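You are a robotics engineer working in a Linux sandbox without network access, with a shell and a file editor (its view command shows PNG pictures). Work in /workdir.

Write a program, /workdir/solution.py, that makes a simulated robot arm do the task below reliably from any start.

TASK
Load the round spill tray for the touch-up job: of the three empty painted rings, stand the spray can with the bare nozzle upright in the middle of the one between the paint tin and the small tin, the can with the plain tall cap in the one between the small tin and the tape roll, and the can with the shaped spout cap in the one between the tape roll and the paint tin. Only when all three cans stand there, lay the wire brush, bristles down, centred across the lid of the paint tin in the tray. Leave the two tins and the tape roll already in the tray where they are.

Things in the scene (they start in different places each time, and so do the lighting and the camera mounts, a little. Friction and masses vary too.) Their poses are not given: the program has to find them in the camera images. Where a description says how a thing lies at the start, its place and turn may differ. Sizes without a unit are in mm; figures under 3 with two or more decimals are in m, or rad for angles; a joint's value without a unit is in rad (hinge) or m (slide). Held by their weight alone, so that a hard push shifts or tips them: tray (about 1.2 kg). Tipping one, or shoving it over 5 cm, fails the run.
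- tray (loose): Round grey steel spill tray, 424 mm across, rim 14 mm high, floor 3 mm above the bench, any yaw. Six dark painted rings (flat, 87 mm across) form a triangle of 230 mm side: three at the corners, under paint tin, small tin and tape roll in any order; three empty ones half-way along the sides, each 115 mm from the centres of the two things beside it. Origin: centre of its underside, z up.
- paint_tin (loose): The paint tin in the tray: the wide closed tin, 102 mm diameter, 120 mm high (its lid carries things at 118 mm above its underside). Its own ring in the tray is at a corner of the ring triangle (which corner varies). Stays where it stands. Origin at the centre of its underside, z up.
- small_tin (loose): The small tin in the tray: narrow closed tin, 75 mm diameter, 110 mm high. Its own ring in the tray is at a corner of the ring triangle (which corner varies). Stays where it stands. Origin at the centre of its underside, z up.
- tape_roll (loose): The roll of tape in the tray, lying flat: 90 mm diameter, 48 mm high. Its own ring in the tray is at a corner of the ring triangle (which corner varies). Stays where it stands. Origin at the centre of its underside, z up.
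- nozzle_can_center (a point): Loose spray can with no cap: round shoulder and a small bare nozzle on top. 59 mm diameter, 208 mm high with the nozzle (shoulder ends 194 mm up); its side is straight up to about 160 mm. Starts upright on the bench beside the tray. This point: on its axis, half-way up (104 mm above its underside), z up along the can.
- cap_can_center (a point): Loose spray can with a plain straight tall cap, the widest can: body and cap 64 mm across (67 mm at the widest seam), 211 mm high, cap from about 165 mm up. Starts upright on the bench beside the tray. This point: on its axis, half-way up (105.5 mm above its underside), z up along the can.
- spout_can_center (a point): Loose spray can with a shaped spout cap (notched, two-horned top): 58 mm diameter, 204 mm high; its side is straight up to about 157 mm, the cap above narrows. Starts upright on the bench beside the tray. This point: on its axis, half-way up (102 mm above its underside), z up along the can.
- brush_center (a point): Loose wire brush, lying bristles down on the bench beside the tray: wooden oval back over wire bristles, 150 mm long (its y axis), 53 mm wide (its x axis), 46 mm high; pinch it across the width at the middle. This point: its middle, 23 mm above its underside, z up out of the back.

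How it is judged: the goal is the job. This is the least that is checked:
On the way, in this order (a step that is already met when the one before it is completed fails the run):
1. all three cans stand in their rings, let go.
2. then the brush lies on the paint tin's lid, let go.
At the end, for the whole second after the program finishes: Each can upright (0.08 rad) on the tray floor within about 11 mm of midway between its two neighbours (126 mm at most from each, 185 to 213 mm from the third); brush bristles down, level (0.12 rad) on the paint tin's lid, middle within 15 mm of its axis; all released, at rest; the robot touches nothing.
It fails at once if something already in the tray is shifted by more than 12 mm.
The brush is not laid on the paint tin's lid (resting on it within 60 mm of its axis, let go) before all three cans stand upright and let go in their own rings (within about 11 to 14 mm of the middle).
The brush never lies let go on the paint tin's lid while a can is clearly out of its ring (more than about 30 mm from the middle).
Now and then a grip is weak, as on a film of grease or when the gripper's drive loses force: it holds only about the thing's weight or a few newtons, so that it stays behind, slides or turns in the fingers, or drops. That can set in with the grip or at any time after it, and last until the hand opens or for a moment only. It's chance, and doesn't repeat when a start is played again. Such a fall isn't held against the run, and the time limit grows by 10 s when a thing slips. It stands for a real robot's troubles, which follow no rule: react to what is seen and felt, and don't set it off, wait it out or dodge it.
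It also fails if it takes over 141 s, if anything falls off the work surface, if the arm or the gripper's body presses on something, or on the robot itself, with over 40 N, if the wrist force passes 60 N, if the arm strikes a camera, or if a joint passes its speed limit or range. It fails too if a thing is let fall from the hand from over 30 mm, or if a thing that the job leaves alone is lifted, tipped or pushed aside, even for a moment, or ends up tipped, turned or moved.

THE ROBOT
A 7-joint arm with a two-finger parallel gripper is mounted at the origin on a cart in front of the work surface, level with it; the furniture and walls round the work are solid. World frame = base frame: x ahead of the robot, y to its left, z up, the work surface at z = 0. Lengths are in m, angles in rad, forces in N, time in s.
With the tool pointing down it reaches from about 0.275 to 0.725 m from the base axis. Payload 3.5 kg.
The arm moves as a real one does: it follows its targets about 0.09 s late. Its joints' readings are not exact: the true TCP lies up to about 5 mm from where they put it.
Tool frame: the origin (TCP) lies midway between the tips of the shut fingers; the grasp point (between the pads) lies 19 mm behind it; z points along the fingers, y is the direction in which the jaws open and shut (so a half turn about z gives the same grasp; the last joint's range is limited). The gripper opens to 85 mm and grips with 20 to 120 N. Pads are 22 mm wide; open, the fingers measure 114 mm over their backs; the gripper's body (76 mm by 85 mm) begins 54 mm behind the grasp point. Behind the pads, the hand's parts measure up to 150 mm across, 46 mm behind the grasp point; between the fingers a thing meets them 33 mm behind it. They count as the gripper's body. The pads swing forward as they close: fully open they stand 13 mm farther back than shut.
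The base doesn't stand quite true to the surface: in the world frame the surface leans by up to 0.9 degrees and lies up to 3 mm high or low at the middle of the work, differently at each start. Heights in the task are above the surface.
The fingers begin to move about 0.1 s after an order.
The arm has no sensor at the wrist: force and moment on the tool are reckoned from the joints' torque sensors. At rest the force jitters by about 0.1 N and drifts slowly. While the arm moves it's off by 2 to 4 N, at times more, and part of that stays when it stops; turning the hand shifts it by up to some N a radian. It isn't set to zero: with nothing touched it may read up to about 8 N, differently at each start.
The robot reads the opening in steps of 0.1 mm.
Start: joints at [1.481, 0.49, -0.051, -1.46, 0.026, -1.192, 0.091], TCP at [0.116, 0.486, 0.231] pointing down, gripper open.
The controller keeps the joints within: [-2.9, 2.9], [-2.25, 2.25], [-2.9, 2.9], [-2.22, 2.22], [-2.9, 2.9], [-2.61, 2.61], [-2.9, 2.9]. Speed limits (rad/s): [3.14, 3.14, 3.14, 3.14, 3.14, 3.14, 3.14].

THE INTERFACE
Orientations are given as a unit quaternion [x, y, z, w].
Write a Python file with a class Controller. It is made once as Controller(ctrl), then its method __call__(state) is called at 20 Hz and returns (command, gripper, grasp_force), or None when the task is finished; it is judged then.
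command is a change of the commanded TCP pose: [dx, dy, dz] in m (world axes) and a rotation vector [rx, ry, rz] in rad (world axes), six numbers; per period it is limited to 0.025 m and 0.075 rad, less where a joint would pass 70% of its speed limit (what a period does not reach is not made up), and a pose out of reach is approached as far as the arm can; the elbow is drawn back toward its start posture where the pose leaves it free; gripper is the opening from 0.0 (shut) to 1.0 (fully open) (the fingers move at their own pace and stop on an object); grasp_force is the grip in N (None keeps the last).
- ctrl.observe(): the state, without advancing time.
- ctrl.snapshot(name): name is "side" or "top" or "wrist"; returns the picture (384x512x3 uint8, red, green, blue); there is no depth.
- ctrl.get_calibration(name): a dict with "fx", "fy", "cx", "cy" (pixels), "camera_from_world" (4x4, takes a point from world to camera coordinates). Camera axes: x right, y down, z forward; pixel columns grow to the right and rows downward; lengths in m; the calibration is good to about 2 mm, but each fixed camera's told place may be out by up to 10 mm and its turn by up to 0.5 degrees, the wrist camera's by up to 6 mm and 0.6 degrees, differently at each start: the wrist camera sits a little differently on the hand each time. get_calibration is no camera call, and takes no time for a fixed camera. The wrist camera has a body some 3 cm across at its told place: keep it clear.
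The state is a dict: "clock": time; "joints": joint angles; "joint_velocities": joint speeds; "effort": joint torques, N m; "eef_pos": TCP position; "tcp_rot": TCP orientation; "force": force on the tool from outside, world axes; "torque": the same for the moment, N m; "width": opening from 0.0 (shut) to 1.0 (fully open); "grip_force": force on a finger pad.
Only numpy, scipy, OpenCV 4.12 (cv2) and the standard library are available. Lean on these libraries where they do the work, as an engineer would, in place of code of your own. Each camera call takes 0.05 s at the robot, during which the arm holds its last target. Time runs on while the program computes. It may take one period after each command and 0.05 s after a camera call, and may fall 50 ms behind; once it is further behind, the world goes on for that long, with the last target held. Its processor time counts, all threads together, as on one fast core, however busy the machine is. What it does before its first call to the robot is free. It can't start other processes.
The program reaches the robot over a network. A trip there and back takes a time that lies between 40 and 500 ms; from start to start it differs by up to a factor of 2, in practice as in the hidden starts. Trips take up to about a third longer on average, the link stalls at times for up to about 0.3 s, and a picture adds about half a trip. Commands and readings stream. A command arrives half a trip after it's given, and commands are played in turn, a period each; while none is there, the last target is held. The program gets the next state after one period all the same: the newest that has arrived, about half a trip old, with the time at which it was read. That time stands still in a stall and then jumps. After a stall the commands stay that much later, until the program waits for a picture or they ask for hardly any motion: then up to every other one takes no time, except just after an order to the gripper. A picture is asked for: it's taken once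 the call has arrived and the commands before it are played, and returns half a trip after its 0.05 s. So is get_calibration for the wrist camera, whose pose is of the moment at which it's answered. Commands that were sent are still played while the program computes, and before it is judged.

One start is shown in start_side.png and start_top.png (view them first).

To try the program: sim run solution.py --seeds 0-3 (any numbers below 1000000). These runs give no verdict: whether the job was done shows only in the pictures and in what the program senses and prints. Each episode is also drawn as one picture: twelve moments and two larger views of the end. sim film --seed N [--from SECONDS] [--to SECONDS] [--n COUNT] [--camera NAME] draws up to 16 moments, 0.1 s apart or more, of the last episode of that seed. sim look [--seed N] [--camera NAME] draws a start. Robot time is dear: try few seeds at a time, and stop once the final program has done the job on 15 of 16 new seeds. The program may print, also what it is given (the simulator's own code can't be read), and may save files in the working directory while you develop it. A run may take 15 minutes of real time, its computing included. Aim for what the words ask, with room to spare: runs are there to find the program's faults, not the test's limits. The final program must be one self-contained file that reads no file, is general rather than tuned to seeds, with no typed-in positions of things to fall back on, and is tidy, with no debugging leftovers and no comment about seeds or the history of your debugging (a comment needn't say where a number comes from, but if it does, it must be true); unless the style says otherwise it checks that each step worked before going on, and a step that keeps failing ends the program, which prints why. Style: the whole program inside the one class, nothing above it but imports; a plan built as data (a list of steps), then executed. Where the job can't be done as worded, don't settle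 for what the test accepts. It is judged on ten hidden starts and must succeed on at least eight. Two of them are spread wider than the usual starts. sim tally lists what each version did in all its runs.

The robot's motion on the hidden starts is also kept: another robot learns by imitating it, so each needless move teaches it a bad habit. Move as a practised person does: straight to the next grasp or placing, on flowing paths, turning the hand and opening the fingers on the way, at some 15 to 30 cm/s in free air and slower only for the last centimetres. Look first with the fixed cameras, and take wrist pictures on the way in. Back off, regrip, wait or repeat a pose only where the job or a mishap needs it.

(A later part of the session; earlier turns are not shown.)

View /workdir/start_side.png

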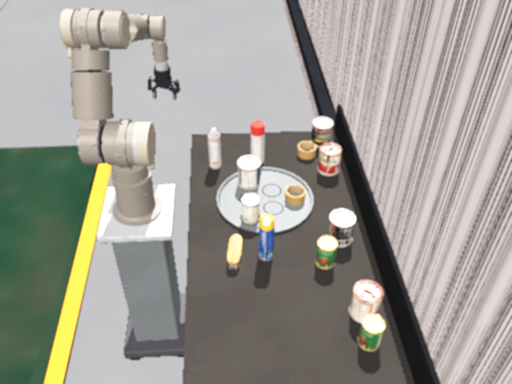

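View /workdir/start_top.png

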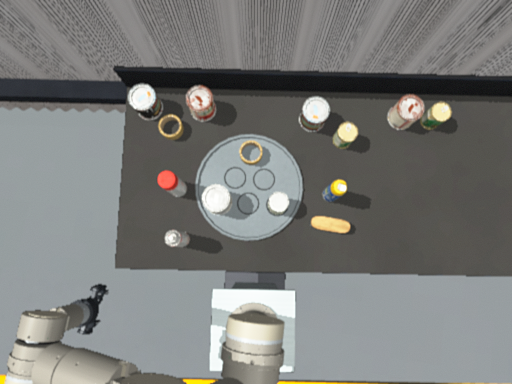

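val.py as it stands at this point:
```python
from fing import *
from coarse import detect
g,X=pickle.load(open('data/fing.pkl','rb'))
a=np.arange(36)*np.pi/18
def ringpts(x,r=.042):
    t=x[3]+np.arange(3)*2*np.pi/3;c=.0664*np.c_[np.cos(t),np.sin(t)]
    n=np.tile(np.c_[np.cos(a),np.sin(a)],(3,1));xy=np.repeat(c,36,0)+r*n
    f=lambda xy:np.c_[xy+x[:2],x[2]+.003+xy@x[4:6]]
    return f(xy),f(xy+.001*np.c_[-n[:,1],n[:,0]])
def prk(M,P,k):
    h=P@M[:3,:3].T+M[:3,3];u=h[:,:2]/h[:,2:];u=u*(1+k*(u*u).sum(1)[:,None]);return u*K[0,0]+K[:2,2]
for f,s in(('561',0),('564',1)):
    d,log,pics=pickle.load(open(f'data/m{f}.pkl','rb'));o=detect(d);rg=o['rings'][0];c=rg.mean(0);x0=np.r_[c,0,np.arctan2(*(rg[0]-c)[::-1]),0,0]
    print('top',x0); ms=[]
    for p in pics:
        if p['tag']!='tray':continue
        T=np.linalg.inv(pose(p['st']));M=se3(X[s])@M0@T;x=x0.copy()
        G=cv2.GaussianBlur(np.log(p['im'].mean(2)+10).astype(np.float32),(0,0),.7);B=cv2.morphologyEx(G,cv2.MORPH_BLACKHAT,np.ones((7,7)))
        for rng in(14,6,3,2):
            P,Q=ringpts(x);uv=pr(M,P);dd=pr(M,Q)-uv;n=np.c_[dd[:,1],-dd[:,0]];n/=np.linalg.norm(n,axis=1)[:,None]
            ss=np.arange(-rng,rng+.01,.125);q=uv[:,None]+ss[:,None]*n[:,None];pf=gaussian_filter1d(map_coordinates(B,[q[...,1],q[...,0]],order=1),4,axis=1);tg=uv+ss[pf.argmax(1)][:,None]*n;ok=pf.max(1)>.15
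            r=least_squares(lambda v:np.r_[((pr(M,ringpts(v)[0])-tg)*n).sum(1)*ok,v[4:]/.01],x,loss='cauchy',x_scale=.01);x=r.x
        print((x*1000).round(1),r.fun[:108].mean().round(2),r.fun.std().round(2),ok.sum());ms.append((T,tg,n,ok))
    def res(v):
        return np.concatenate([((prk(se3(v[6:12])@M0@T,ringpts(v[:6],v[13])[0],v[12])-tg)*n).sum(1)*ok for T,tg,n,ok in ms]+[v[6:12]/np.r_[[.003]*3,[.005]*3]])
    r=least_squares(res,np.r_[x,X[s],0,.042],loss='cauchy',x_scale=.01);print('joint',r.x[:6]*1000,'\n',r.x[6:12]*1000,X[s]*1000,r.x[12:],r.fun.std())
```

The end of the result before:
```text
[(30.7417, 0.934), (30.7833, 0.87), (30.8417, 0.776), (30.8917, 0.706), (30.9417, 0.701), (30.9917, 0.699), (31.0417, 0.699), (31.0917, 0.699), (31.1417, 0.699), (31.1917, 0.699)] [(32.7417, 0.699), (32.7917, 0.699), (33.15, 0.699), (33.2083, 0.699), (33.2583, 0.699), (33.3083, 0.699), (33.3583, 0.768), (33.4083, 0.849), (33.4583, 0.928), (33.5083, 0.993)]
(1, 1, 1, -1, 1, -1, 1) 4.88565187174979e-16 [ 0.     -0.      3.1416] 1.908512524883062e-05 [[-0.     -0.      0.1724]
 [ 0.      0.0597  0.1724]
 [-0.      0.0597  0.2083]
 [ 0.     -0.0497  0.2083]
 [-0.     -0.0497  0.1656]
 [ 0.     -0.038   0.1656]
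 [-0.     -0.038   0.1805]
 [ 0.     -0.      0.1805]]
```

```bash
cd /workdir; cat > solution.py <<'E'
import itertools
from collections import Counter, deque

import cv2
import numpy as np
from scipy.ndimage import gaussian_filter1d
from scipy.optimize import least_squares
from scipy.spatial.transform import Rotation


class Controller:
    """Stands three spray cans in their rings, then lays the brush on the paint tin.

    Lengths are in m.  A thing's pose is a 4x4 matrix at the centre of its underside.
    A hand pose is (x, y, z, yaw, pitch); pitch turns the hand about its jaw axis.
    """

    class Mishap(Exception):
        """A step did not work."""

    PERIOD = 0.05
    MAX_FAILURES = 5

    RING_BETWEEN = {"nozzle": ("paint", "small"), "cap": ("small", "tape"), "spout": ("tape", "paint")}
    # Outlines as (height, radius) circles.
    PROFILE = {"nozzle": [(0, .0293), (.175, .028), (.194, .014), (.208, .007)],
               "cap": [(0, .032), (.165, .032), (.211, .0305)],
               "spout": [(0, .029), (.157, .029), (.19, .0255), (.204, .014)],
               "paint": [(0, .051), (.12, .051)],
               "small": [(0, .0375), (.11, .0375)],
               "tape": [(0, .045), (.048, .045)]}
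    WIDTH = {"nozzle": .059, "cap": .064, "spout": .058, "brush": .053}
    GRIP_HEIGHT = {"nozzle": .146, "cap": .162, "spout": .142, "brush": .012}   # of the TCP
    TRAY_RADIUS, TRAY_RIM, TRAY_FLOOR, LID_HEIGHT = .212, .014, .003, .118
    RING_OFFSET, RING_EDGES = .115 / np.sqrt(3), (.0391, .0435)

    # Balls (x, y, z, radius) in the tool frame that cover the open hand and its camera.
    HAND = np.array([[0, .049, -.022, .013], [0, -.049, -.022, .013], [0, .054, -.075, .023],
                     [0, -.054, -.075, .023], [0, 0, -.115, .043], [.067, -.019, -.141, .022]])
    # Edges of the right half of the open hand, as the wrist camera sees them (dark side on the right).
    HAND_EDGES = np.array([[[-.007, .0426, -.0132], [.007, .0426, -.0132]],
                           [[-.011, .0426, -.028], [-.011, .0426, -.018]],
                           [[.011, .0438, -.018], [.011, .0438, -.046]],
                           [[.010, .007, -.0726], [.010, .0135, -.0726]],
                           [[.010, .0153, -.0729], [.010, .0153, -.0738]]])
    OPENING, GRIP_FORCE = .085, 30.
    SHOULDER, UPPER_ARM, FOREARM, HAND_LENGTH, STRETCH = .345, .4166, .3312, .361, .738

    FAST, CARRY, NEAR, CREEP = .27, .23, .12, .02      # speeds, m/s
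    TURN_RATE = 1.2
    HOVER, SKIM, MARGIN = .24, .035, .022

    CELL = .004
    GRID = np.stack(np.meshgrid(np.arange(.1, .95, CELL), np.arange(-.8, .8, CELL), indexing="ij"), -1)

    def __init__(self, ctrl):
        cv2.setNumThreads(1)
        self.ctrl = ctrl
        self.state = None
        self.opening = 1.
        self.poses = {}
        self.cameras = {}
        self.clutter = np.zeros((0, 3))
        self.anchored = False
        self.held = None
        self.unconfirmed = []
        self.routine = self._run()

    def __call__(self, state):
        self.state = state
        return next(self.routine, None)

    # ------------------------------------------------------------------ plan

    def _run(self):
        try:
            self._find_everything()
        except self.Mishap as why:
            print(f"Stopped before moving: {why}")
            return
        plan = deque(self._build_plan())
        failures = Counter()
        while plan:
            action, name = plan.popleft()
            try:
                yield from getattr(self, "_" + action)(name)
            except self.Mishap as why:
                failures[name] += 1
                print(f"{self.state['clock']:.1f} s, {action} {name}: {why}")
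                if failures[name] >= self.MAX_FAILURES:
                    print(f"Stopped: the {name} went wrong {failures[name]} times.")
                    return
                return
        print("Done.")

    def _build_plan(self):
        order = min(itertools.permutations(self.RING_BETWEEN), key=self._order_cost)
        return [(action, name) for name in (*order, "brush") for action in ("pick", "place")]

    def _order_cost(self, order):
        """Length of the job's paths when the cans go in this order."""
        poses, here, cost = dict(self.poses), self.hand[:2], 0.
        for name in order:
            start, goal = poses.pop(name), self._goal(name)
            load = np.array([[0, 0, self.GRIP_HEIGHT[name] - .032, .032]])
            ends = [np.r_[p[:3, 3] + [0, 0, self.GRIP_HEIGHT[name] + self.SKIM], 0, 0] for p in (start, goal)]
            cost += np.linalg.norm(start[:2, 3] - here) + self._route(*ends, load, self._obstacles(poses))[1]
            poses[name], here = goal, goal[:2, 3]
        return cost + np.linalg.norm(self.poses["brush"][:2, 3] - here)

    def _goal(self, name):
        """Where a thing belongs."""
        goal = self.poses["paint"].copy()
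        if name == "brush":
            return goal @ self._shift(0, 0, self.LID_HEIGHT)
        goal[:3, 3] = np.mean([self.poses[n][:3, 3] for n in self.RING_BETWEEN[name]], 0)
        return goal

    # ----------------------------------------------------------------- steps

    def _pick(self, name):
        others = self._obstacles(self.poses, name)
        grasp = self._grasp_pose(name, others)
        hover = grasp.copy()
        hover[2] += (.11 if name == "brush" else self.HOVER) - self.GRIP_HEIGHT[name]
        yield from self._travel(hover, self.HAND, self._obstacles(self.poses), self.FAST)

        self._locate(name, self._wrist_view())
        grasp = self._grasp_pose(name, self._obstacles(self.poses, name))
        above = grasp + [0, 0, .75 * (self.hand[2] - grasp[2]), 0, 0]
        if (yield from self._move([(above, self.NEAR), (grasp, self.NEAR)], self._touch(8.))):
            raise self.Mishap("the hand met something on the way down")
        yield from self._settle(grasp)

        width = yield from self._grip(0.)
        if abs(width - self.WIDTH[name]) > .007:
            raise self.Mishap(f"the fingers closed to {width * 1000:.0f} mm")
        self.held = {"width": width, "pose": np.linalg.inv(self._tool()) @ self.poses[name]}

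    def _place(self, name):
        others = self._obstacles(self.poses, name)
        balls = np.r_[self.HAND, self._load_balls(name)]
        hover = self._release_pose(name, balls, others) + [0, 0, self.SKIM, 0, 0]
        if (yield from self._travel(hover, balls, others, self.CARRY, self.SKIM, self._slipped)):
            raise self.Mishap("it slipped in the fingers")

        view = self._wrist_view()
        self._locate_tray(view)
        down = self._release_pose(name, balls, others, [self.hand[3]])
        legs = [(down + [0, 0, .02, 0, 0], self.NEAR), (down + [0, 0, .005, 0, 0], self.NEAR / 2),
                (down - [0, 0, .005, 0, 0], self.CREEP)]
        touched = yield from self._move(legs, self._touch(4.))
        self.poses[name] = self._tool() @ self.held["pose"]
        yield from self._grip(1.)
        self.held = None
        self.rise = self.poses["tray"][2, 3] + self.HOVER - self.hand[2]
        if name == "brush":
            yield from self._move([(self.hand + [0, 0, self.rise, 0, 0], self.FAST)])
            self._wrist_view()

    def _grasp_pose(self, name, obstacles):
        pose = self.poses[name]
        point = (pose @ [0, 0, self.GRIP_HEIGHT[name], 1])[:3]
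        if name == "brush":
            yaws = np.arctan2(pose[1, 1], pose[0, 1]) + np.pi * np.arange(-2, 3)
        else:
            yaws = self._natural_yaw(point) + np.arange(-12, 13) * np.pi / 24
        return self._best_pose([np.r_[point, yaw, 0] for yaw in yaws], self.HAND, obstacles)

    def _release_pose(self, name, balls, obstacles, yaws=None):
        """Hand pose that sets the held thing's underside on its goal."""
        goal = self._goal(name)[:3, 3]
        if yaws is None:
            yaws = self._natural_yaw(goal) + np.arange(-16, 17) * np.pi / 24
        options = [np.r_[goal - self._attitude(yaw, 0) @ self.held["pose"][:3, 3], yaw, 0] for yaw in yaws]
        return self._best_pose(options, balls, obstacles)

    def _natural_yaw(self, point):
        """The yaw the hand arrives with if the last joint keeps still."""
        return self.hand[3] + np.arctan2(point[1], point[0]) - np.arctan2(self.hand[1], self.hand[0])

    def _best_pose(self, options, balls, obstacles):
        """The hand pose that best combines room around the hand with little turning."""
        options = np.array(options)
        gaps, lifts = self._gaps(options, balls, obstacles)
        room = np.maximum(gaps, options[:, 2, None, None] - lifts).min((1, 2))
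        twist = np.abs(options[:, 3] - np.arctan2(options[:, 1], options[:, 0]))
        cost = (150 * np.maximum(0, .025 - room) + np.abs(options[:, 3] - self._natural_yaw(options[0]))
                + .4 * twist + 100 * (twist > 2.4))
        return options[cost.argmin()]

    # ---------------------------------------------------------------- sensing

    def _width(self):
        return self.state["width"] * self.OPENING

    def _slipped(self):
        return abs(self._width() - self.held["width"]) > .002

    def _touch(self, threshold):
        """A test for an upward push on the hand beyond what it reads now."""
        rest = self.state["force"][2]
        return lambda: self.state["force"][2] - rest > threshold

    def _tool(self):
        pose = self._shift(*self.state["eef_pos"])
        pose[:3, :3] = Rotation.from_quat(self.state["tcp_rot"]).as_matrix()
        return pose

    # ----------------------------------------------------------------- motion

    def _hold(self):
        return np.zeros(6), self.opening, self.GRIP_FORCE

    def _grip(self, opening):
        """Open or shut the fingers, wait until they have got there, and return their width."""
        self.opening, widths = opening, deque(maxlen=3)
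        for _ in range(40):
            yield self._hold()
            widths.append((self.state["clock"], self._width()))
            times, values = np.transpose(widths)
            still = np.ptp(times) > .07 and np.ptp(values) < .0004
            if values[-1] > .078 if opening else still and values[-1] < .08:
                break
        return self._width()

    def _settle(self, pose):
        yield self._hold()

    def _travel(self, goal, balls, obstacles, speed, rise=None, stop=None):
        """Rise clear of the present spot, then go to a hand pose round or over what is in the way."""
        start = self.hand + [0, 0, self.rise if rise is None else rise, 0, 0]
        self.rise = 0.
        path = self._route(start, goal, balls, obstacles)[0]
        return (yield from self._move([(start, .7 * speed)] + [(p, speed) for p in path[1:]], stop))

    def _move(self, legs, stop=None):
        """Flow through (hand pose, speed) legs.  Returns True if stop() cut the move short."""
        points, speeds = [self.hand], []
        for goal, speed in legs:
            count = int(np.linalg.norm(goal[:3] - points[-1][:3]) / .01) + 1
            points += list(np.linspace(points[-1], goal, count + 1)[1:])
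            speeds += [speed] * count
        points = np.array(points)
        lean, elbow = self._stretch(points)
        steps = np.diff(points, axis=0)
        turns = np.maximum(np.linalg.norm(steps[:, 3:], axis=1), np.abs(np.diff(elbow)))
        times = np.r_[0, np.cumsum(np.maximum(np.linalg.norm(steps[:, :3], axis=1) / speeds,
                                              turns / self.TURN_RATE) + 1e-6)]
        window = np.hanning(11)[1:-1]
        ticks = np.arange(1 - len(window), times[-1] / self.PERIOD + len(window)) * self.PERIOD
        samples = np.transpose([np.convolve(np.interp(ticks, times, channel), window / window.sum(), "valid")
                                for channel in np.c_[points, lean].T])
        for *pose, lean in samples[1:]:
            if stop and stop():
                return True
            pose = np.array(pose)
            across = np.array([pose[1], -pose[0], 0]) / np.hypot(*pose[:2])
            attitude = Rotation.from_rotvec(lean * across).as_matrix() @ self._attitude(*pose[3:])
            command = np.r_[pose[:3] - self.hand[:3], Rotation.from_matrix(attitude @ self.attitude.T).as_rotvec()]
            self.hand, self.attitude = pose, attitude
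            yield command, self.opening, self.GRIP_FORCE
        return False

    def _stretch(self, poses):
        """Outward lean of the hand that keeps each pose within reach, and the elbow's angle there."""
        wrist = poses[..., :3] - self.HAND_LENGTH * self._attitude(poses[..., 3], poses[..., 4])[..., 2]
        out, up = np.hypot(wrist[..., 0], wrist[..., 1]), wrist[..., 2] - self.SHOULDER
        lean = np.maximum(0, out - np.sqrt(np.maximum(self.STRETCH ** 2 - up ** 2, 0))) / self.HAND_LENGTH
        span = np.minimum(np.hypot(out, up), self.STRETCH)
        cosine = (span ** 2 - self.UPPER_ARM ** 2 - self.FOREARM ** 2) / (2 * self.UPPER_ARM * self.FOREARM)
        return lean, np.arccos(np.clip(cosine, -1, 1))

    def _route(self, start, goal, balls, obstacles):
        """The cheapest of some gently bowed paths, each lifted as far as it needs; and its cost."""
        share = np.linspace(0, 1, 21)
        side = np.array([start[1] - goal[1], goal[0] - start[0]])
        skews = (share, share ** .6, share ** 1.7)
        bows = np.array([size * np.sin(np.pi * skew) for size in np.linspace(-.24, .24, 9) for skew in skews])
        paths = np.tile(np.linspace(start, goal, len(share)), (len(bows), 1, 1))
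        paths[..., :2] += bows[..., None] * side
        paths[..., 3:] = start[3:] + np.minimum(1, share / .85)[:, None] * (goal - start)[3:]
        paths[..., :2] *= np.maximum(1, min(.32, np.hypot(*start[:2]), np.hypot(*goal[:2]))
                                     / np.linalg.norm(paths[..., :2], axis=-1, keepdims=True))
        gaps, lifts = self._gaps(paths, balls, obstacles)
        # What is already close at either end only has to get no closer.
        ends = gaps[0, [0, -1]]
        margin = np.minimum(self.MARGIN, np.where(ends > 0, .8 * ends, np.inf).min(0))
        needed = np.where(gaps < margin, lifts + self.MARGIN, -np.inf).max((2, 3))
        needed[:, [0, -1]] = -np.inf
        height = np.maximum(paths[..., 2], needed)
        first, middle, last = np.ix_(share, share, share)
        weight = (middle - first) / np.maximum(last - first, 1e-9)
        chords = height[:, :, None, None] * (1 - weight) + height[:, None, None, :] * weight
        paths[..., 2] = np.where((first <= middle) & (middle <= last), chords, -np.inf).max((1, 3))
        cost = (np.linalg.norm(np.diff(paths[..., :3], axis=1), axis=-1).sum(1) + paths[..., 2].max(1)
                + self._stretch(paths)[0].max(1) + .05 * np.abs(bows).max(1))
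        return paths[cost.argmin()], cost.min()

    def _gaps(self, poses, balls, obstacles):
        """For each hand pose, ball and obstacle: the level gap, and the TCP height that just clears its top."""
        offsets = np.einsum("...ij,bj->...bi", self._attitude(poses[..., 3], poses[..., 4]), balls[:, :3])
        x, y = (poses[..., None, i] + offsets[..., i] for i in (0, 1))
        gaps = np.hypot(x[..., None] - obstacles[:, 0], y[..., None] - obstacles[:, 1])
        return (gaps - balls[:, 3, None] - obstacles[:, 2],
                obstacles[:, 3] + (balls[:, 3] - offsets[..., 2])[..., None])

    def _obstacles(self, poses, without=None):
        """Upright cylinders (x, y, radius, top) that cover the things on the bench."""
        rows = [[x, y, radius, .15] for x, y, radius in self.clutter]
        for name, pose in poses.items():
            if name == "tray":
                rows.append([*pose[:2, 3], self.TRAY_RADIUS, pose[2, 3] + self.TRAY_RIM])
            elif name == without:
                continue
            elif name in self.PROFILE and pose[2, 2] > .9:
                rows.append([*pose[:2, 3], self.PROFILE[name][0][1], pose[2, 3] + self.PROFILE[name][-1][0]])
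            else:
                balls = self._balls(name, pose)
                rows += np.c_[balls[:, [0, 1, 3]], balls[:, 2] + balls[:, 3]].tolist()
        return np.array(rows)

    def _balls(self, name, pose):
        """Balls (x, y, z, radius) that cover a can or the brush."""
        radius = self.WIDTH[name] / 2
        centres = ([[0, y, .023] for y in (-.05, 0, .05)] if name == "brush"
                   else [[0, 0, z] for z in np.linspace(radius, .21 - radius, 4)])
        return np.c_[self._apply(pose, np.array(centres)), [radius] * len(centres)]

    def _load_balls(self, name):
        return self._balls(name, self.held["pose"])

    # --------------------------------------------------------------- geometry

    @staticmethod
    def _attitude(yaw, pitch):
        """Rotation matrix of the hand: pointing down, pitched about the jaw axis, then yawed."""
        cy, sy, cp, sp = np.broadcast_arrays(np.cos(yaw), np.sin(yaw), np.cos(pitch), np.sin(pitch))
        rows = [[cy * cp, sy, -cy * sp], [sy * cp, -cy, -sy * sp], [-sp, 0 * sp, -cp]]
        return np.moveaxis(np.array(rows), (0, 1), (-2, -1))

    @staticmethod
    def _shift(x, y, z, *turn):
        """4x4 transform from a translation and an optional rotation vector."""
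        pose = np.eye(4)
        pose[:3, 3] = x, y, z
        if turn:
            pose[:3, :3] = cv2.Rodrigues(np.array(turn, float))[0]
        return pose

    @staticmethod
    def _apply(matrix, points):
        return points @ matrix[:3, :3].T + matrix[:3, 3]

    def _project(self, camera, points):
        points = self._apply(camera, points)
        return points[..., :2] / points[..., 2:]

    @staticmethod
    def _circle(radius, z, count=32, centre=(0, 0)):
        angles = np.arange(count) * 2 * np.pi / count
        return np.c_[centre[0] + radius * np.cos(angles), centre[1] + radius * np.sin(angles), [z] * count]

    def _surface(self, name):
        """Points whose convex hull is the thing's visible shape."""
        if name != "brush":
            return np.concatenate([self._circle(radius, z) for z, radius in self.PROFILE[name]])
        x, y, _ = self._circle(1, 0, 48).T
        oval = np.c_[.025 * np.sign(x) * np.abs(x) ** .6, .075 * np.sign(y) * np.abs(y) ** .8]
        return np.concatenate([np.c_[oval, [z] * len(oval)] for z in (.028, .042)])

    def _outline(self, name, camera):
        """Short edges (pairs of points on the thing) round its silhouette, light side inwards."""
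        points = self._surface(name)
        pixels = self._project(camera, points).astype(np.float32)
        hull = cv2.convexHull(pixels, clockwise=True, returnPoints=False)[:, 0]
        hull = np.r_[hull, hull[0]]
        run = np.r_[0, np.cumsum(np.linalg.norm(np.diff(pixels[hull], axis=0), axis=1))]
        at = np.linspace(0, run[-1], 72, endpoint=False)[:, None] + [0, .5]
        return np.stack([np.interp(at, run, axis) for axis in points[hull].T], -1)

    def _tray_edges(self):
        """Short edges along the rim and both sides of the three painted rings."""
        def arcs(radius, z, count, centre, light_inside):
            points = self._circle(radius, z, 8 * count, centre)
            return np.stack([points[::8], points[1::8]][::1 if light_inside else -1], 1)

        edges = [arcs(self.TRAY_RADIUS - .001, self.TRAY_RIM, 53, (0, 0), True)]
        for centre in self._circle(self.RING_OFFSET, 0, 3):
            edges += [arcs(radius, self.TRAY_FLOOR, 24, centre, inner)
                      for radius, inner in zip(self.RING_EDGES, (True, False))]
        return np.concatenate(edges)

    # ----------------------------------------------------------------- vision

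    @staticmethod
    def _camera_matrix(calibration):
        lens = np.eye(4)
        lens[[0, 1, 0, 1], [0, 1, 2, 2]] = [calibration[key] for key in ("fx", "fy", "cx", "cy")]
        return lens, np.array(calibration["camera_from_world"])

    @staticmethod
    def _sample(image, pixels):
        flat = pixels.reshape(-1, pixels.shape[-2], 2).astype(np.float32)
        return cv2.remap(image, flat, None, cv2.INTER_LINEAR,
                         borderMode=cv2.BORDER_REPLICATE).reshape(pixels.shape[:-1])

    @staticmethod
    def _features(picture):
        """Per-pixel colour cues; 'vivid' is high for whatever is lighter or more colourful than the bench."""
        red, green, blue = cv2.split(picture.astype(np.float32) / 255)
        high, low = np.maximum(np.maximum(red, green), blue), np.minimum(np.minimum(red, green), blue)
        cues = {"white": 2 * low - high,
                "red": (red - np.maximum(green, blue)) / (red + .1) - np.abs(green - blue),
                "yellow": (np.minimum(red, green) - blue) / (high + .1),
                "blue": (blue - red) / (high + .1),
                "tan": 2 * np.minimum(green - blue, 2 * (red - green)) - 4 * np.maximum(0, .45 * red - blue)}
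        return {"vivid": 2 * high - low, **{key: np.clip(cue, 0, 1) for key, cue in cues.items()}}

    def _wrist_view(self):
        """A wrist picture and its camera matrix.  The arm is at rest, so its reading becomes the hand's place."""
        picture = self.ctrl.snapshot("wrist")
        self.state = self.ctrl.observe()
        self.hand = np.r_[self.state["eef_pos"], self.hand[3:]]
        return self._features(picture)["vivid"], self.cameras["wrist"] @ np.linalg.inv(self._tool())

    def _fit(self, image, camera, edges, spread, search=(0, 0, 0), step=.002, spans=(4, 2)):
        """Move a model so that its edges lie on the picture's dark-to-light edges.

        spread holds the prior deviations of the three shifts and three turns, search the half-widths of a
        first grid search over shifts.  Returns the motion (4x4, in the model's frame) and which edges fit.
        """
        points, spread = edges.mean(1), np.array(spread)
        along = self._project(camera, edges[:, 1]) - self._project(camera, edges[:, 0])
        normals = along[:, ::-1] * [1, -1] / np.linalg.norm(along, axis=1, keepdims=True)
        image = cv2.GaussianBlur(image, (0, 0), .7)

        axes = [step * np.arange(-round(half / step), round(half / step) + 1) for half in search]
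        shifts = np.stack(np.meshgrid(*axes), -1).reshape(-1, 3)
        pixels = self._project(camera, points + shifts[:, None])
        light, dark = (self._sample(image, pixels + side * normals) for side in (2, -2))
        score = np.clip((light - dark) / (light + dark + .1), -.05, .2).mean(1)
        motion = np.r_[shifts[score.argmax()], 0, 0, 0] / spread

        def place(scaled):
            return self._project(camera @ self._shift(*(scaled * spread)), points)

        for span in spans:
            offsets = np.arange(-span - 2, span + 2.1, .25)
            pixels = place(motion)
            profiles = self._sample(image, pixels[:, None] + offsets[:, None] * normals[:, None])
            slopes = gaussian_filter1d(profiles, 2, axis=1, order=1)[:, 8:-8]
            peak = slopes.argmax(1)
            found = ((slopes.max(1) > .006 * (profiles.mean(1) + .2)) & (peak > 0) & (peak < slopes.shape[1] - 1)
                     & (np.abs(pixels - [256, 192]) < [250, 186]).all(1))
            targets = pixels + offsets[8:-8][peak, None] * normals

            def misses(scaled):
                return ((place(scaled) - targets) * normals).sum(1)

            def residuals(scaled):
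                miss = misses(scaled)[found] / .7
                return np.r_[np.sign(miss) * np.sqrt(np.log1p(miss ** 2)), scaled]

            motion = least_squares(residuals, motion, method="lm", ftol=1e-3).x
        return self._shift(*(motion * spread)), found & (np.abs(misses(motion)) < 1.5)

    def _calibrate_wrist(self, picture, calibration):
        """Find how the wrist camera really sits from where it sees the open hand."""
        lens, told = self._camera_matrix(calibration)
        mount = told @ self._tool()
        long_edges = np.r_[self.HAND_EDGES, self.HAND_EDGES[:, ::-1] * [1, -1, 1]]
        points = self._apply(mount, np.linspace(long_edges[:, 0], long_edges[:, 1], 9))
        edges = np.stack([points[:-1], points[1:]], 2).reshape(-1, 2, 3)
        motion, fits = self._fit(picture.mean(2, dtype=np.float32) / 255, lens, edges, [.003] * 3 + [.005] * 3,
                                 (.007, .007, .005), .001, (4, 3, 2))
        self.cameras["wrist"] = lens @ (motion if fits.mean() > .6 else np.eye(4)) @ mount

    def _layer(self, image, camera, z):
        """The picture as a map of the level plane at height z."""
        (x, y), (rows, columns) = self.GRID[0, 0], self.GRID.shape[:2]
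        plane = np.array([[0, self.CELL, x], [self.CELL, 0, y], [0, 0, z], [0, 0, 1]])
        return cv2.warpPerspective(image, camera[:3] @ plane, (columns, rows),
                                   flags=cv2.INTER_LINEAR | cv2.WARP_INVERSE_MAP)

    def _band(self, layer, inner, outer):
        """Mean of a map over an annulus round every cell."""
        reach = int(outer / self.CELL) + 1
        radius = np.hypot(*np.mgrid[-reach:reach + 1, -reach:reach + 1]) * self.CELL
        kernel = ((radius >= inner) & (radius <= outer)).astype(np.float32)
        return cv2.filter2D(layer, -1, kernel / kernel.sum())

    def _peak(self, score, allowed=True):
        score = np.where(allowed, score, -np.inf)
        return self.GRID[np.unravel_index(score.argmax(), score.shape)], score.max()

    def _distance_to(self, name):
        return np.linalg.norm(self.GRID - self.poses[name][:2, 3], axis=-1)

    def _silhouettes(self, names, camera, grow):
        """Mask of the pixels that these things cover, grown by some pixels."""
        mask = np.zeros((384, 512), np.uint8)
        for name in names:
            points = self._circle(self.TRAY_RADIUS, .007) if name == "tray" else self._surface(name)
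            pixels = self._project(camera @ self.poses[name], points)
            cv2.fillConvexPoly(mask, cv2.convexHull(pixels.round().astype(np.int32)), 1)
        return cv2.dilate(mask, np.ones((2 * grow + 1,) * 2, np.uint8)) > 0

    def _find_everything(self):
        """The first look: find all things with the fixed cameras and calibrate the wrist camera."""
        cues = {}
        for name in ("top", "side"):
            cues[name] = self._features(self.ctrl.snapshot(name))
            self.cameras[name] = np.matmul(*self._camera_matrix(self.ctrl.get_calibration(name)))
        picture, calibration = self.ctrl.snapshot("wrist"), self.ctrl.get_calibration("wrist")
        self.state = self.ctrl.observe()
        self._calibrate_wrist(picture, calibration)
        tool = self._tool()
        self.hand = np.r_[tool[:3, 3], np.arctan2(tool[1, 0], tool[0, 0]), 0]
        self.attitude, self.rise = self._attitude(*self.hand[3:]), 0.

        self._find_tray(cues["top"])
        motion, _ = self._fit(cues["side"]["vivid"], self.cameras["side"] @ self.poses["tray"], self._tray_edges(),
                              [.02, .02, 1e-5, 1e-5, 1e-5, .01], (.04, .06, 0), .004)
        self.cameras["side"] = self.cameras["side"] @ self.poses["tray"] @ motion @ np.linalg.inv(self.poses["tray"])
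        self._find_bench(cues["top"])
        self._find_loose_things(cues)
        self._find_clutter(cues["top"])

    def _find_tray(self, cues):
        camera = self.cameras["top"]
        layer = self._layer(cues["white"], camera, self.TRAY_RIM)
        centre, contrast = self._peak(self._band(layer, .17, .208) - self._band(layer, .216, .24))
        lines = cv2.morphologyEx(cues["vivid"], cv2.MORPH_BLACKHAT, np.ones((5, 5), np.uint8))
        edges = self._tray_edges()
        on_rings = edges[edges[:, 0, 2] < self.TRAY_RIM, 0]
        tray = max((self._shift(*centre, 0, 0, 0, yaw) for yaw in np.radians(np.arange(0, 120, 2))),
                   key=lambda pose: self._sample(lines, self._project(camera @ pose, on_rings)).mean())
        motion, fits = self._fit(cues["vivid"], camera @ tray, edges, [.005, .005, 1e-5, 1e-5, 1e-5, .05],
                                 spans=(2, 2))
        if contrast < .1 or fits.mean() < .4:
            raise self.Mishap("the tray and its rings are not to be seen")
        self.poses["tray"] = tray = tray @ motion

        corners = [tray @ self._shift(-x, -y, self.TRAY_FLOOR) for x, y, _ in self._circle(2 * self.RING_OFFSET, 0, 3)]
        for name, cue, radius, z in (("tape", "tan", .041, .045), ("paint", "white", .045, .118),
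                                     ("small", "white", .03, .11)):
            rim = self._circle(radius, z)
            scores = [self._sample(cues[cue], self._project(camera @ pose, rim)).mean() for pose in corners]
            self.poses[name] = corners.pop(int(np.argmax(scores)))

    def _find_bench(self, cues):
        """The bench top: the convex patch that is as dark as the tray's surroundings."""
        layer = self._layer(cues["vivid"], self.cameras["top"], 0)
        self.bench_level = np.median(layer[np.abs(self._distance_to("tray") - .25) < .03])
        alike = (np.abs(np.log(layer / self.bench_level + 1e-3)) < .4).astype(np.uint8)
        contours, _ = cv2.findContours(cv2.morphologyEx(alike, cv2.MORPH_OPEN, np.ones((5, 5), np.uint8)),
                                       cv2.RETR_EXTERNAL, cv2.CHAIN_APPROX_SIMPLE)
        hull = cv2.convexHull(max(contours, key=cv2.contourArea))
        bench = cv2.fillConvexPoly(np.zeros_like(alike), hull, 1)
        self.edge_distance = cv2.distanceTransform(bench, cv2.DIST_L2, 3) * self.CELL

    def _find_loose_things(self, cues):
        top, side = self.cameras["top"], self.cameras["side"]
        allowed = ((self._distance_to("tray") > self.TRAY_RADIUS + .015) & (self.edge_distance > .015)
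                   & (np.linalg.norm(self.GRID, axis=-1) < .78))

        def disc(cue, z, inner, outer):
            layer = self._layer(cues["top"][cue], top, z)
            return self._band(layer, inner, outer) - self._band(layer, outer + .01, outer + .022)

        def upright_bar():
            kernel = np.zeros((29, 3), np.float32)
            kernel[9:20], kernel[:4], kernel[-4:] = 1 / 33, -1 / 24, -1 / 24
            white = np.where(self._silhouettes(["cap"], side, 0), 0, cues["side"]["white"])
            layers = [self._layer(white, side, z) for z in np.linspace(.02, .17, 4)]
            return cv2.dilate(cv2.filter2D(np.mean(layers, 0), -1, kernel), np.ones((5, 5), np.uint8))

        scores = {"cap": lambda: disc("red", .205, 0, .029),
                  "spout": lambda: disc("yellow", .18, .012, .027) + disc("blue", .06, 0, .025),
                  "nozzle": lambda: disc("white", .18, 0, .026) + upright_bar()}
        for name, score in scores.items():
            place, strength = self._peak(score(), allowed)
            if strength < .15:
                raise self.Mishap(f"the {name} can is not to be seen")
            self.poses[name] = self._shift(*place, 0)
            allowed &= self._distance_to(name) > .06
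        self.poses["brush"] = self._find_brush(cues["top"], allowed)

    def _find_brush(self, cues, allowed):
        """The wooden back is the tan patch that a brush-sized bar covers best."""
        tan = self._layer(np.minimum(cues["tan"], .25), self.cameras["top"], .04)
        solid = cv2.morphologyEx((tan > .12).astype(np.uint8), cv2.MORPH_OPEN, np.ones((7, 7), np.uint8))
        contours, _ = cv2.findContours(solid * allowed, cv2.RETR_EXTERNAL, cv2.CHAIN_APPROX_NONE)
        boxes = [cv2.minAreaRect(self.GRID[c[:, 0, 1], c[:, 0, 0]].astype(np.float32)) for c in contours]
        misfit = [abs(max(size) - .14) + abs(min(size) - .047) for _, size, _ in boxes]
        if min(misfit, default=1) > .07:
            raise self.Mishap("the brush is not to be seen")
        centre, size, angle = boxes[int(np.argmin(misfit))]
        return self._shift(*centre, 0, 0, 0, np.radians(angle + 90 * (size[0] > size[1])))

    def _find_clutter(self, cues):
        """Circles round whatever else stands on the bench."""
        camera = self.cameras["top"]
        odd = (cues["vivid"] > 1.7 * self.bench_level) & ~self._silhouettes(self.poses, camera, 4)
        on_bench = [self._layer(odd.astype(np.uint8), camera, z) * (self.edge_distance > .02) for z in (.03, .11)]
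        mask = cv2.morphologyEx(on_bench[1], cv2.MORPH_OPEN, np.ones((3, 3), np.uint8))
        contours, _ = cv2.findContours(mask, cv2.RETR_EXTERNAL, cv2.CHAIN_APPROX_NONE)
        circles = [cv2.minEnclosingCircle(self.GRID[c[:, 0, 1], c[:, 0, 0]].astype(np.float32)) for c in contours]
        self.clutter = np.array([[*centre, radius] for centre, radius in circles if .03 < radius < .12]).reshape(-1, 3)

    def _anchor(self, name, pose):
        """Move the whole scene, fixed cameras included, so that one thing lies where the wrist camera saw it."""
        change = pose @ np.linalg.inv(self.poses[name])
        self.poses = {key: change @ old for key, old in self.poses.items()}
        self.clutter[:, :2] = self._apply(change, self.clutter * [1, 1, 0])[:, :2]
        for key in ("top", "side"):
            self.cameras[key] = self.cameras[key] @ np.linalg.inv(change)

    def _locate_tray(self, view):
        image, camera = view
        tray, edges = self.poses["tray"], self._tray_edges()
        hidden = self._silhouettes(self.PROFILE, camera, 2).astype(np.float32)
        edges = edges[self._sample(hidden, self._project(camera @ tray, edges[:, 0])) == 0]
        motion, fits = self._fit(image, camera @ tray, edges, [.004, .004, .004, .004, .004, .01], (.01, .01, 0))
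        if fits.sum() >= 30:
            self._anchor("tray", tray @ motion)
        return fits.sum() >= 30

    def _locate(self, name, view):
        """Measure a thing that stands below the hand."""
        image, camera = view

        def measure(reach):
            seen = camera @ self.poses[name]
            motion, fits = self._fit(image, seen, self._outline(name, seen),
                                     [.02, .02, .0005, 1e-4, 1e-4, .2 if name == "brush" else 1e-4],
                                     (reach, reach, 0), spans=(6, 3, 2))
            if fits.mean() < .45:
                raise self.Mishap("the wrist camera does not find it")
            return self.poses[name] @ motion

        if not self.anchored:
            self._anchor(name, measure(.034))
            self._locate_tray(view)
            self.anchored = True
        self.poses[name] = measure(.016)
E
cat > off.py <<'E'
import pickle,sys,time,cv2,numpy as np
from solution import Controller
np.set_printoptions(precision=3,suppress=True,linewidth=200)
class Fake:
    def __init__(s,d): s.d=d
    def snapshot(s,n): return s.d[n]
    def get_calibration(s,n): return s.d[n+'_cal']
    def observe(s): return s.d['st']
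class C(Controller):
    def _fit(s,*a,**k):
        m,f=super()._fit(*a,**k); s.fits.append(round(float(f.mean()),2)); s.ms.append(m); return m,f
    def _peak(s,sc,al=True):
        p,v=super()._peak(sc,al); v2=super()._peak(sc,al&(np.linalg.norm(s.GRID-p,axis=-1)>.07))[1]; s.pk.append('%.2f/%.2f'%(v,v2)); return p,v
def load(seed):
    d=pickle.load(open(f'data/s{seed}.pkl','rb'));c=C(Fake(d));c.fits=[];c.ms=[];c.pk=[];c.state=d['st'];c._find_everything();return c,d
if __name__=='__main__':
    ims=[];X=pickle.load(open('data/fing.pkl','rb'))[1]
    for s in range(44):
        t=time.process_time()
        try: c,d=load(s)
        except Exception as e: print(s,repr(e));continue
        t1=time.process_time();pl=c._build_plan();t2=time.process_time()
        print(s,'%.2f %.2f'%(t1-t,t2-t1),c.fits,c.pk[1:],((c.ms[0][:3,3]-X[s,:3])*1000).round(1),[p[1] for p in pl[::2]],np.array([np.hypot(*c.poses[k][:2,3]) for k in c.WIDTH]))
        im=d['top'][:,:,::-1].copy();P=c.cameras['top']
        for k,col in zip(('paint','small','tape','cap','spout','nozzle','brush'),((255,0,255),(255,255,0),(0,0,255),(255,255,0),(0,0,255),(0,255,0),(255,0,0))):
            cv2.polylines(im,[np.int32(cv2.convexHull(c._project(P@c.poses[k],c._surface(k)).astype(np.float32))*16)],True,col,1,cv2.LINE_AA,4)
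        for x,y,r in c.clutter: cv2.polylines(im,[np.int32(c._project(P,c._circle(r,.11,32,(x,y)))*16)],True,(0,128,255),1,cv2.LINE_AA,4)
        for p in c._project(P,np.c_[c.GRID[(c.edge_distance>0)&(c.edge_distance<.005)],np.zeros(((c.edge_distance>0)&(c.edge_distance<.005)).sum())]).astype(int): cv2.circle(im,tuple(p),0,(0,255,255))
        ims.append(im[60:290,90:420])
    ims+=[ims[0]*0]*(48-len(ims))
    for j,n in enumerate('ab'): cv2.imwrite(f'pics/{n}.png',np.vstack([np.hstack(ims[j*24+i*6:j*24+i*6+6]) for i in range(4)]))
E
OMP_NUM_THREADS=1 python3 off.py
```

View /workdir/pics/b.png

```text
0 0.18 0.06 [1.0, 1.0, 0.72] ['0.44/0.03', '0.69/0.19', '0.81/0.54'] [-0.   0.1  0. ] ['nozzle', 'spout', 'cap', 'brush'] [0.474 0.562 0.642 0.695]
1 0.16 0.05 [1.0, 1.0, 0.83] ['0.42/0.09', '0.56/0.18', '0.94/0.49'] [-0.  -0.1  0. ] ['cap', 'spout', 'nozzle', 'brush'] [0.661 0.542 0.567 0.658]
2 0.15 0.05 [0.93, 0.98, 0.33] ['0.41/0.04', '0.60/0.18', '0.85/0.68'] [0.  0.1 0. ] ['spout', 'nozzle', 'cap', 'brush'] [0.431 0.635 0.513 0.71 ]
3 0.17 0.06 [1.0, 1.0, 0.7] ['0.42/0.06', '0.67/0.19', '0.72/0.41'] [-0.  -0.   0.1] ['spout', 'nozzle', 'cap', 'brush'] [0.574 0.679 0.577 0.545]
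4 0.15 0.05 [0.9, 1.0, 0.7] ['0.42/0.09', '0.70/0.19', '0.61/0.57'] [-0.1  0.5  0.2] ['spout', 'cap', 'nozzle', 'brush'] [0.682 0.569 0.706 0.659]
5 Mishap('the brush is not to be seen')
6 0.16 0.05 [1.0, 1.0, 0.61] ['0.41/0.01', '0.59/0.18', '0.66/0.37'] [0. 0. 0.] ['spout', 'nozzle', 'cap', 'brush'] [0.713 0.539 0.634 0.622]
7 0.19 0.05 [1.0, 1.0, 0.69] ['0.45/0.01', '0.57/0.19', '0.71/0.47'] [ 0.   0.1 -0. ] ['spout', 'nozzle', 'cap', 'brush'] [0.677 0.552 0.601 0.609]
8 Mishap('the brush is not to be seen')
9 0.16 0.06 [1.0, 1.0, 0.53] ['0.39/0.05', '0.64/0.18', '0.80/0.45'] [-0.  -0.1  0. ] ['cap', 'spout', 'nozzle', 'brush'] [0.555 0.705 0.697 0.539]
10 0.17 0.06 [1.0, 1.0, 0.78] ['0.40/0.08', '0.54/0.18', '0.82/0.57'] [-0. -0.  0.] ['nozzle', 'spout', 'cap', 'brush'] [0.551 0.7   0.644 0.605]
11 0.19 0.06 [1.0, 0.97, 0.84] ['0.43/0.03', '0.59/0.18', '0.87/0.40'] [ 0.1 -0.  -0. ] ['cap', 'spout', 'nozzle', 'brush'] [0.423 0.604 0.49  0.641]
12 0.17 0.06 [1.0, 1.0, 0.49] ['0.42/0.01', '0.64/0.19', '0.82/0.42'] [-0.  0.  0.] ['spout', 'nozzle', 'cap', 'brush'] [0.668 0.707 0.541 0.534]
13 0.17 0.06 [1.0, 1.0, 0.45] ['0.41/0.01', '0.61/0.17', '0.48/0.36'] [-0.  -0.   0.1] ['nozzle', 'cap', 'spout', 'brush'] [0.694 0.546 0.484 0.617]
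14 0.18 0.06 [1.0, 0.96, 0.71] ['0.40/0.03', '0.81/0.18', '0.83/0.68'] [-0. -0.  0.] ['cap', 'spout', 'nozzle', 'brush'] [0.648 0.542 0.671 0.544]
15 Mishap('the brush is not to be seen')
16 0.16 0.05 [0.9, 0.99, 0.78] ['0.40/0.02', '0.55/0.18', '0.82/0.37'] [-0.1  0.5  0.1] ['cap', 'spout', 'nozzle', 'brush'] [0.65  0.554 0.547 0.489]
17 0.15 0.05 [1.0, 1.0, 0.74] ['0.43/0.08', '0.51/0.17', '0.76/0.52'] [-0.  0. -0.] ['nozzle', 'cap', 'spout', 'brush'] [0.457 0.638 0.65  0.652]
18 0.17 0.05 [1.0, 0.99, 0.78] ['0.44/0.05', '0.55/0.18', '0.79/0.52'] [ 0.  0. -0.] ['spout', 'cap', 'nozzle', 'brush'] [0.545 0.707 0.588 0.684]
19 0.16 0.05 [1.0, 0.99, 0.9] ['0.41/0.03', '0.57/0.17', '0.93/0.42'] [-0.1 -0.   0. ] ['cap', 'spout', 'nozzle', 'brush'] [0.433 0.541 0.647 0.702]
20 0.15 0.05 [1.0, 0.99, 0.79] ['0.46/0.01', '0.68/0.16', '1.07/0.55'] [ 0. -0.  0.] ['cap', 'nozzle', 'spout', 'brush'] [0.704 0.694 0.586 0.456]
21 0.15 0.05 [1.0, 0.98, 0.53] ['0.40/0.01', '0.52/0.17', '1.02/0.44'] [-0.  0. -0.] ['spout', 'nozzle', 'cap', 'brush'] [0.628 0.659 0.705 0.555]
22 0.15 0.05 [1.0, 0.99, 0.69] ['0.39/0.02', '0.57/0.18', '0.58/0.41'] [-0.  -0.1  0. ] ['nozzle', 'spout', 'cap', 'brush'] [0.716 0.702 0.548 0.536]
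23 0.16 0.06 [0.97, 0.98, 0.77] ['0.46/0.04', '0.54/0.16', '0.70/0.43'] [-0.1  0.1  0. ] ['spout', 'nozzle', 'cap', 'brush'] [0.703 0.575 0.637 0.509]
24 Mishap('the brush is not to be seen')
25 0.18 0.06 [1.0, 0.99, 0.82] ['0.37/0.03', '0.53/0.17', '0.76/0.44'] [-0.  -0.   0.1] ['spout', 'cap', 'nozzle', 'brush'] [0.563 0.659 0.498 0.612]
26 0.16 0.06 [1.0, 1.0, 0.87] ['0.43/0.03', '0.63/0.18', '0.86/0.41'] [-0.1 -0.   0. ] ['cap', 'spout', 'nozzle', 'brush'] [0.577 0.572 0.653 0.653]
27 0.15 0.05 [1.0, 0.97, 0.55] ['0.44/0.06', '0.58/0.19', '0.97/0.61'] [-0. -0. -0.] ['cap', 'spout', 'nozzle', 'brush'] [0.662 0.636 0.57  0.494]
28 0.14 0.05 [0.97, 0.99, 0.74] ['0.42/0.06', '0.60/0.18', '0.98/0.51'] [-0.2  0.3  0.2] ['cap', 'spout', 'nozzle', 'brush'] [0.6   0.651 0.571 0.689]
29 0.17 0.06 [1.0, 1.0, 0.85] ['0.43/0.02', '0.50/0.18', '0.92/0.41'] [-0.  -0.1  0. ] ['cap', 'spout', 'nozzle', 'brush'] [0.626 0.694 0.449 0.427]
30 0.19 0.06 [1.0, 0.98, 0.87] ['0.45/0.02', '0.67/0.19', '0.92/0.45'] [-0. -0.  0.] ['nozzle', 'spout', 'cap', 'brush'] [0.541 0.434 0.699 0.645]
31 0.16 0.06 [0.99, 0.99, 0.66] ['0.40/0.05', '0.60/0.19', '0.65/0.46'] [0.  0.  0.1] ['nozzle', 'spout', 'cap', 'brush'] [0.557 0.672 0.684 0.549]
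32 0.20 0.06 [1.0, 1.0, 0.56] ['0.43/0.07', '0.57/0.19', '0.76/0.33'] [-0.1 -0.   0.1] ['cap', 'spout', 'nozzle', 'brush'] [0.636 0.64  0.553 0.698]
33 0.19 0.08 [0.99, 0.99, 0.87] ['0.41/0.03', '0.61/0.18', '0.87/0.37'] [-0.1  0.1  0. ] ['nozzle', 'cap', 'spout', 'brush'] [0.619 0.671 0.582 0.5  ]
34 0.20 0.06 [1.0, 1.0, 0.88] ['0.40/0.02', '0.53/0.16', '0.74/0.35'] [-0. -0.  0.] ['nozzle', 'spout', 'cap', 'brush'] [0.488 0.613 0.506 0.666]
35 0.18 0.06 [1.0, 0.98, 0.57] ['0.41/0.01', '0.48/0.17', '0.77/0.49'] [ 0.1 -0.1  0. ] ['nozzle', 'cap', 'spout', 'brush'] [0.58  0.704 0.532 0.649]
36 0.17 0.06 [1.0, 1.0, 0.83] ['0.39/0.07', '0.52/0.17', '0.65/0.57'] [-0.1 -0.1  0. ] ['spout', 'cap', 'nozzle', 'brush'] [0.553 0.598 0.473 0.498]
37 0.17 0.06 [0.99, 1.0, 0.69] ['0.43/0.05', '0.67/0.19', '0.79/0.38'] [-0.1 -0.   0.1] ['cap', 'nozzle', 'spout', 'brush'] [0.715 0.619 0.575 0.568]
38 0.18 0.07 [1.0, 0.98, 0.57] ['0.42/0.08', '0.52/0.18', '0.67/0.44'] [-0.  -0.1  0. ] ['spout', 'nozzle', 'cap', 'brush'] [0.492 0.699 0.486 0.717]
39 0.21 0.06 [1.0, 1.0, 0.91] ['0.41/0.02', '0.66/0.18', '0.81/0.33'] [0.1 0.2 0. ] ['spout', 'nozzle', 'cap', 'brush'] [0.662 0.567 0.704 0.563]
40 0.19 0.06 [1.0, 1.0, 0.52] ['0.40/0.01', '0.50/0.18', '0.84/0.35'] [0. 0. 0.] ['spout', 'nozzle', 'cap', 'brush'] [0.679 0.513 0.614 0.453]
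41 0.18 0.07 [1.0, 0.99, 0.9] ['0.42/0.02', '0.43/0.17', '0.62/0.37'] [ 0.  0. -0.] ['nozzle', 'cap', 'spout', 'brush'] [0.555 0.671 0.603 0.599]
42 0.22 0.06 [0.99, 0.98, 0.41] ['0.41/0.06', '0.56/0.18', '0.68/0.44'] [ 0. -0.  0.] ['nozzle', 'spout', 'cap', 'brush'] [0.556 0.717 0.643 0.439]
43 0.18 0.06 [1.0, 1.0, 0.77] ['0.39/0.03', '0.48/0.18', '0.97/0.53'] [-0.1 -0.1  0. ] ['cap', 'spout', 'nozzle', 'brush'] [0.589 0.493 0.487 0.705]
```

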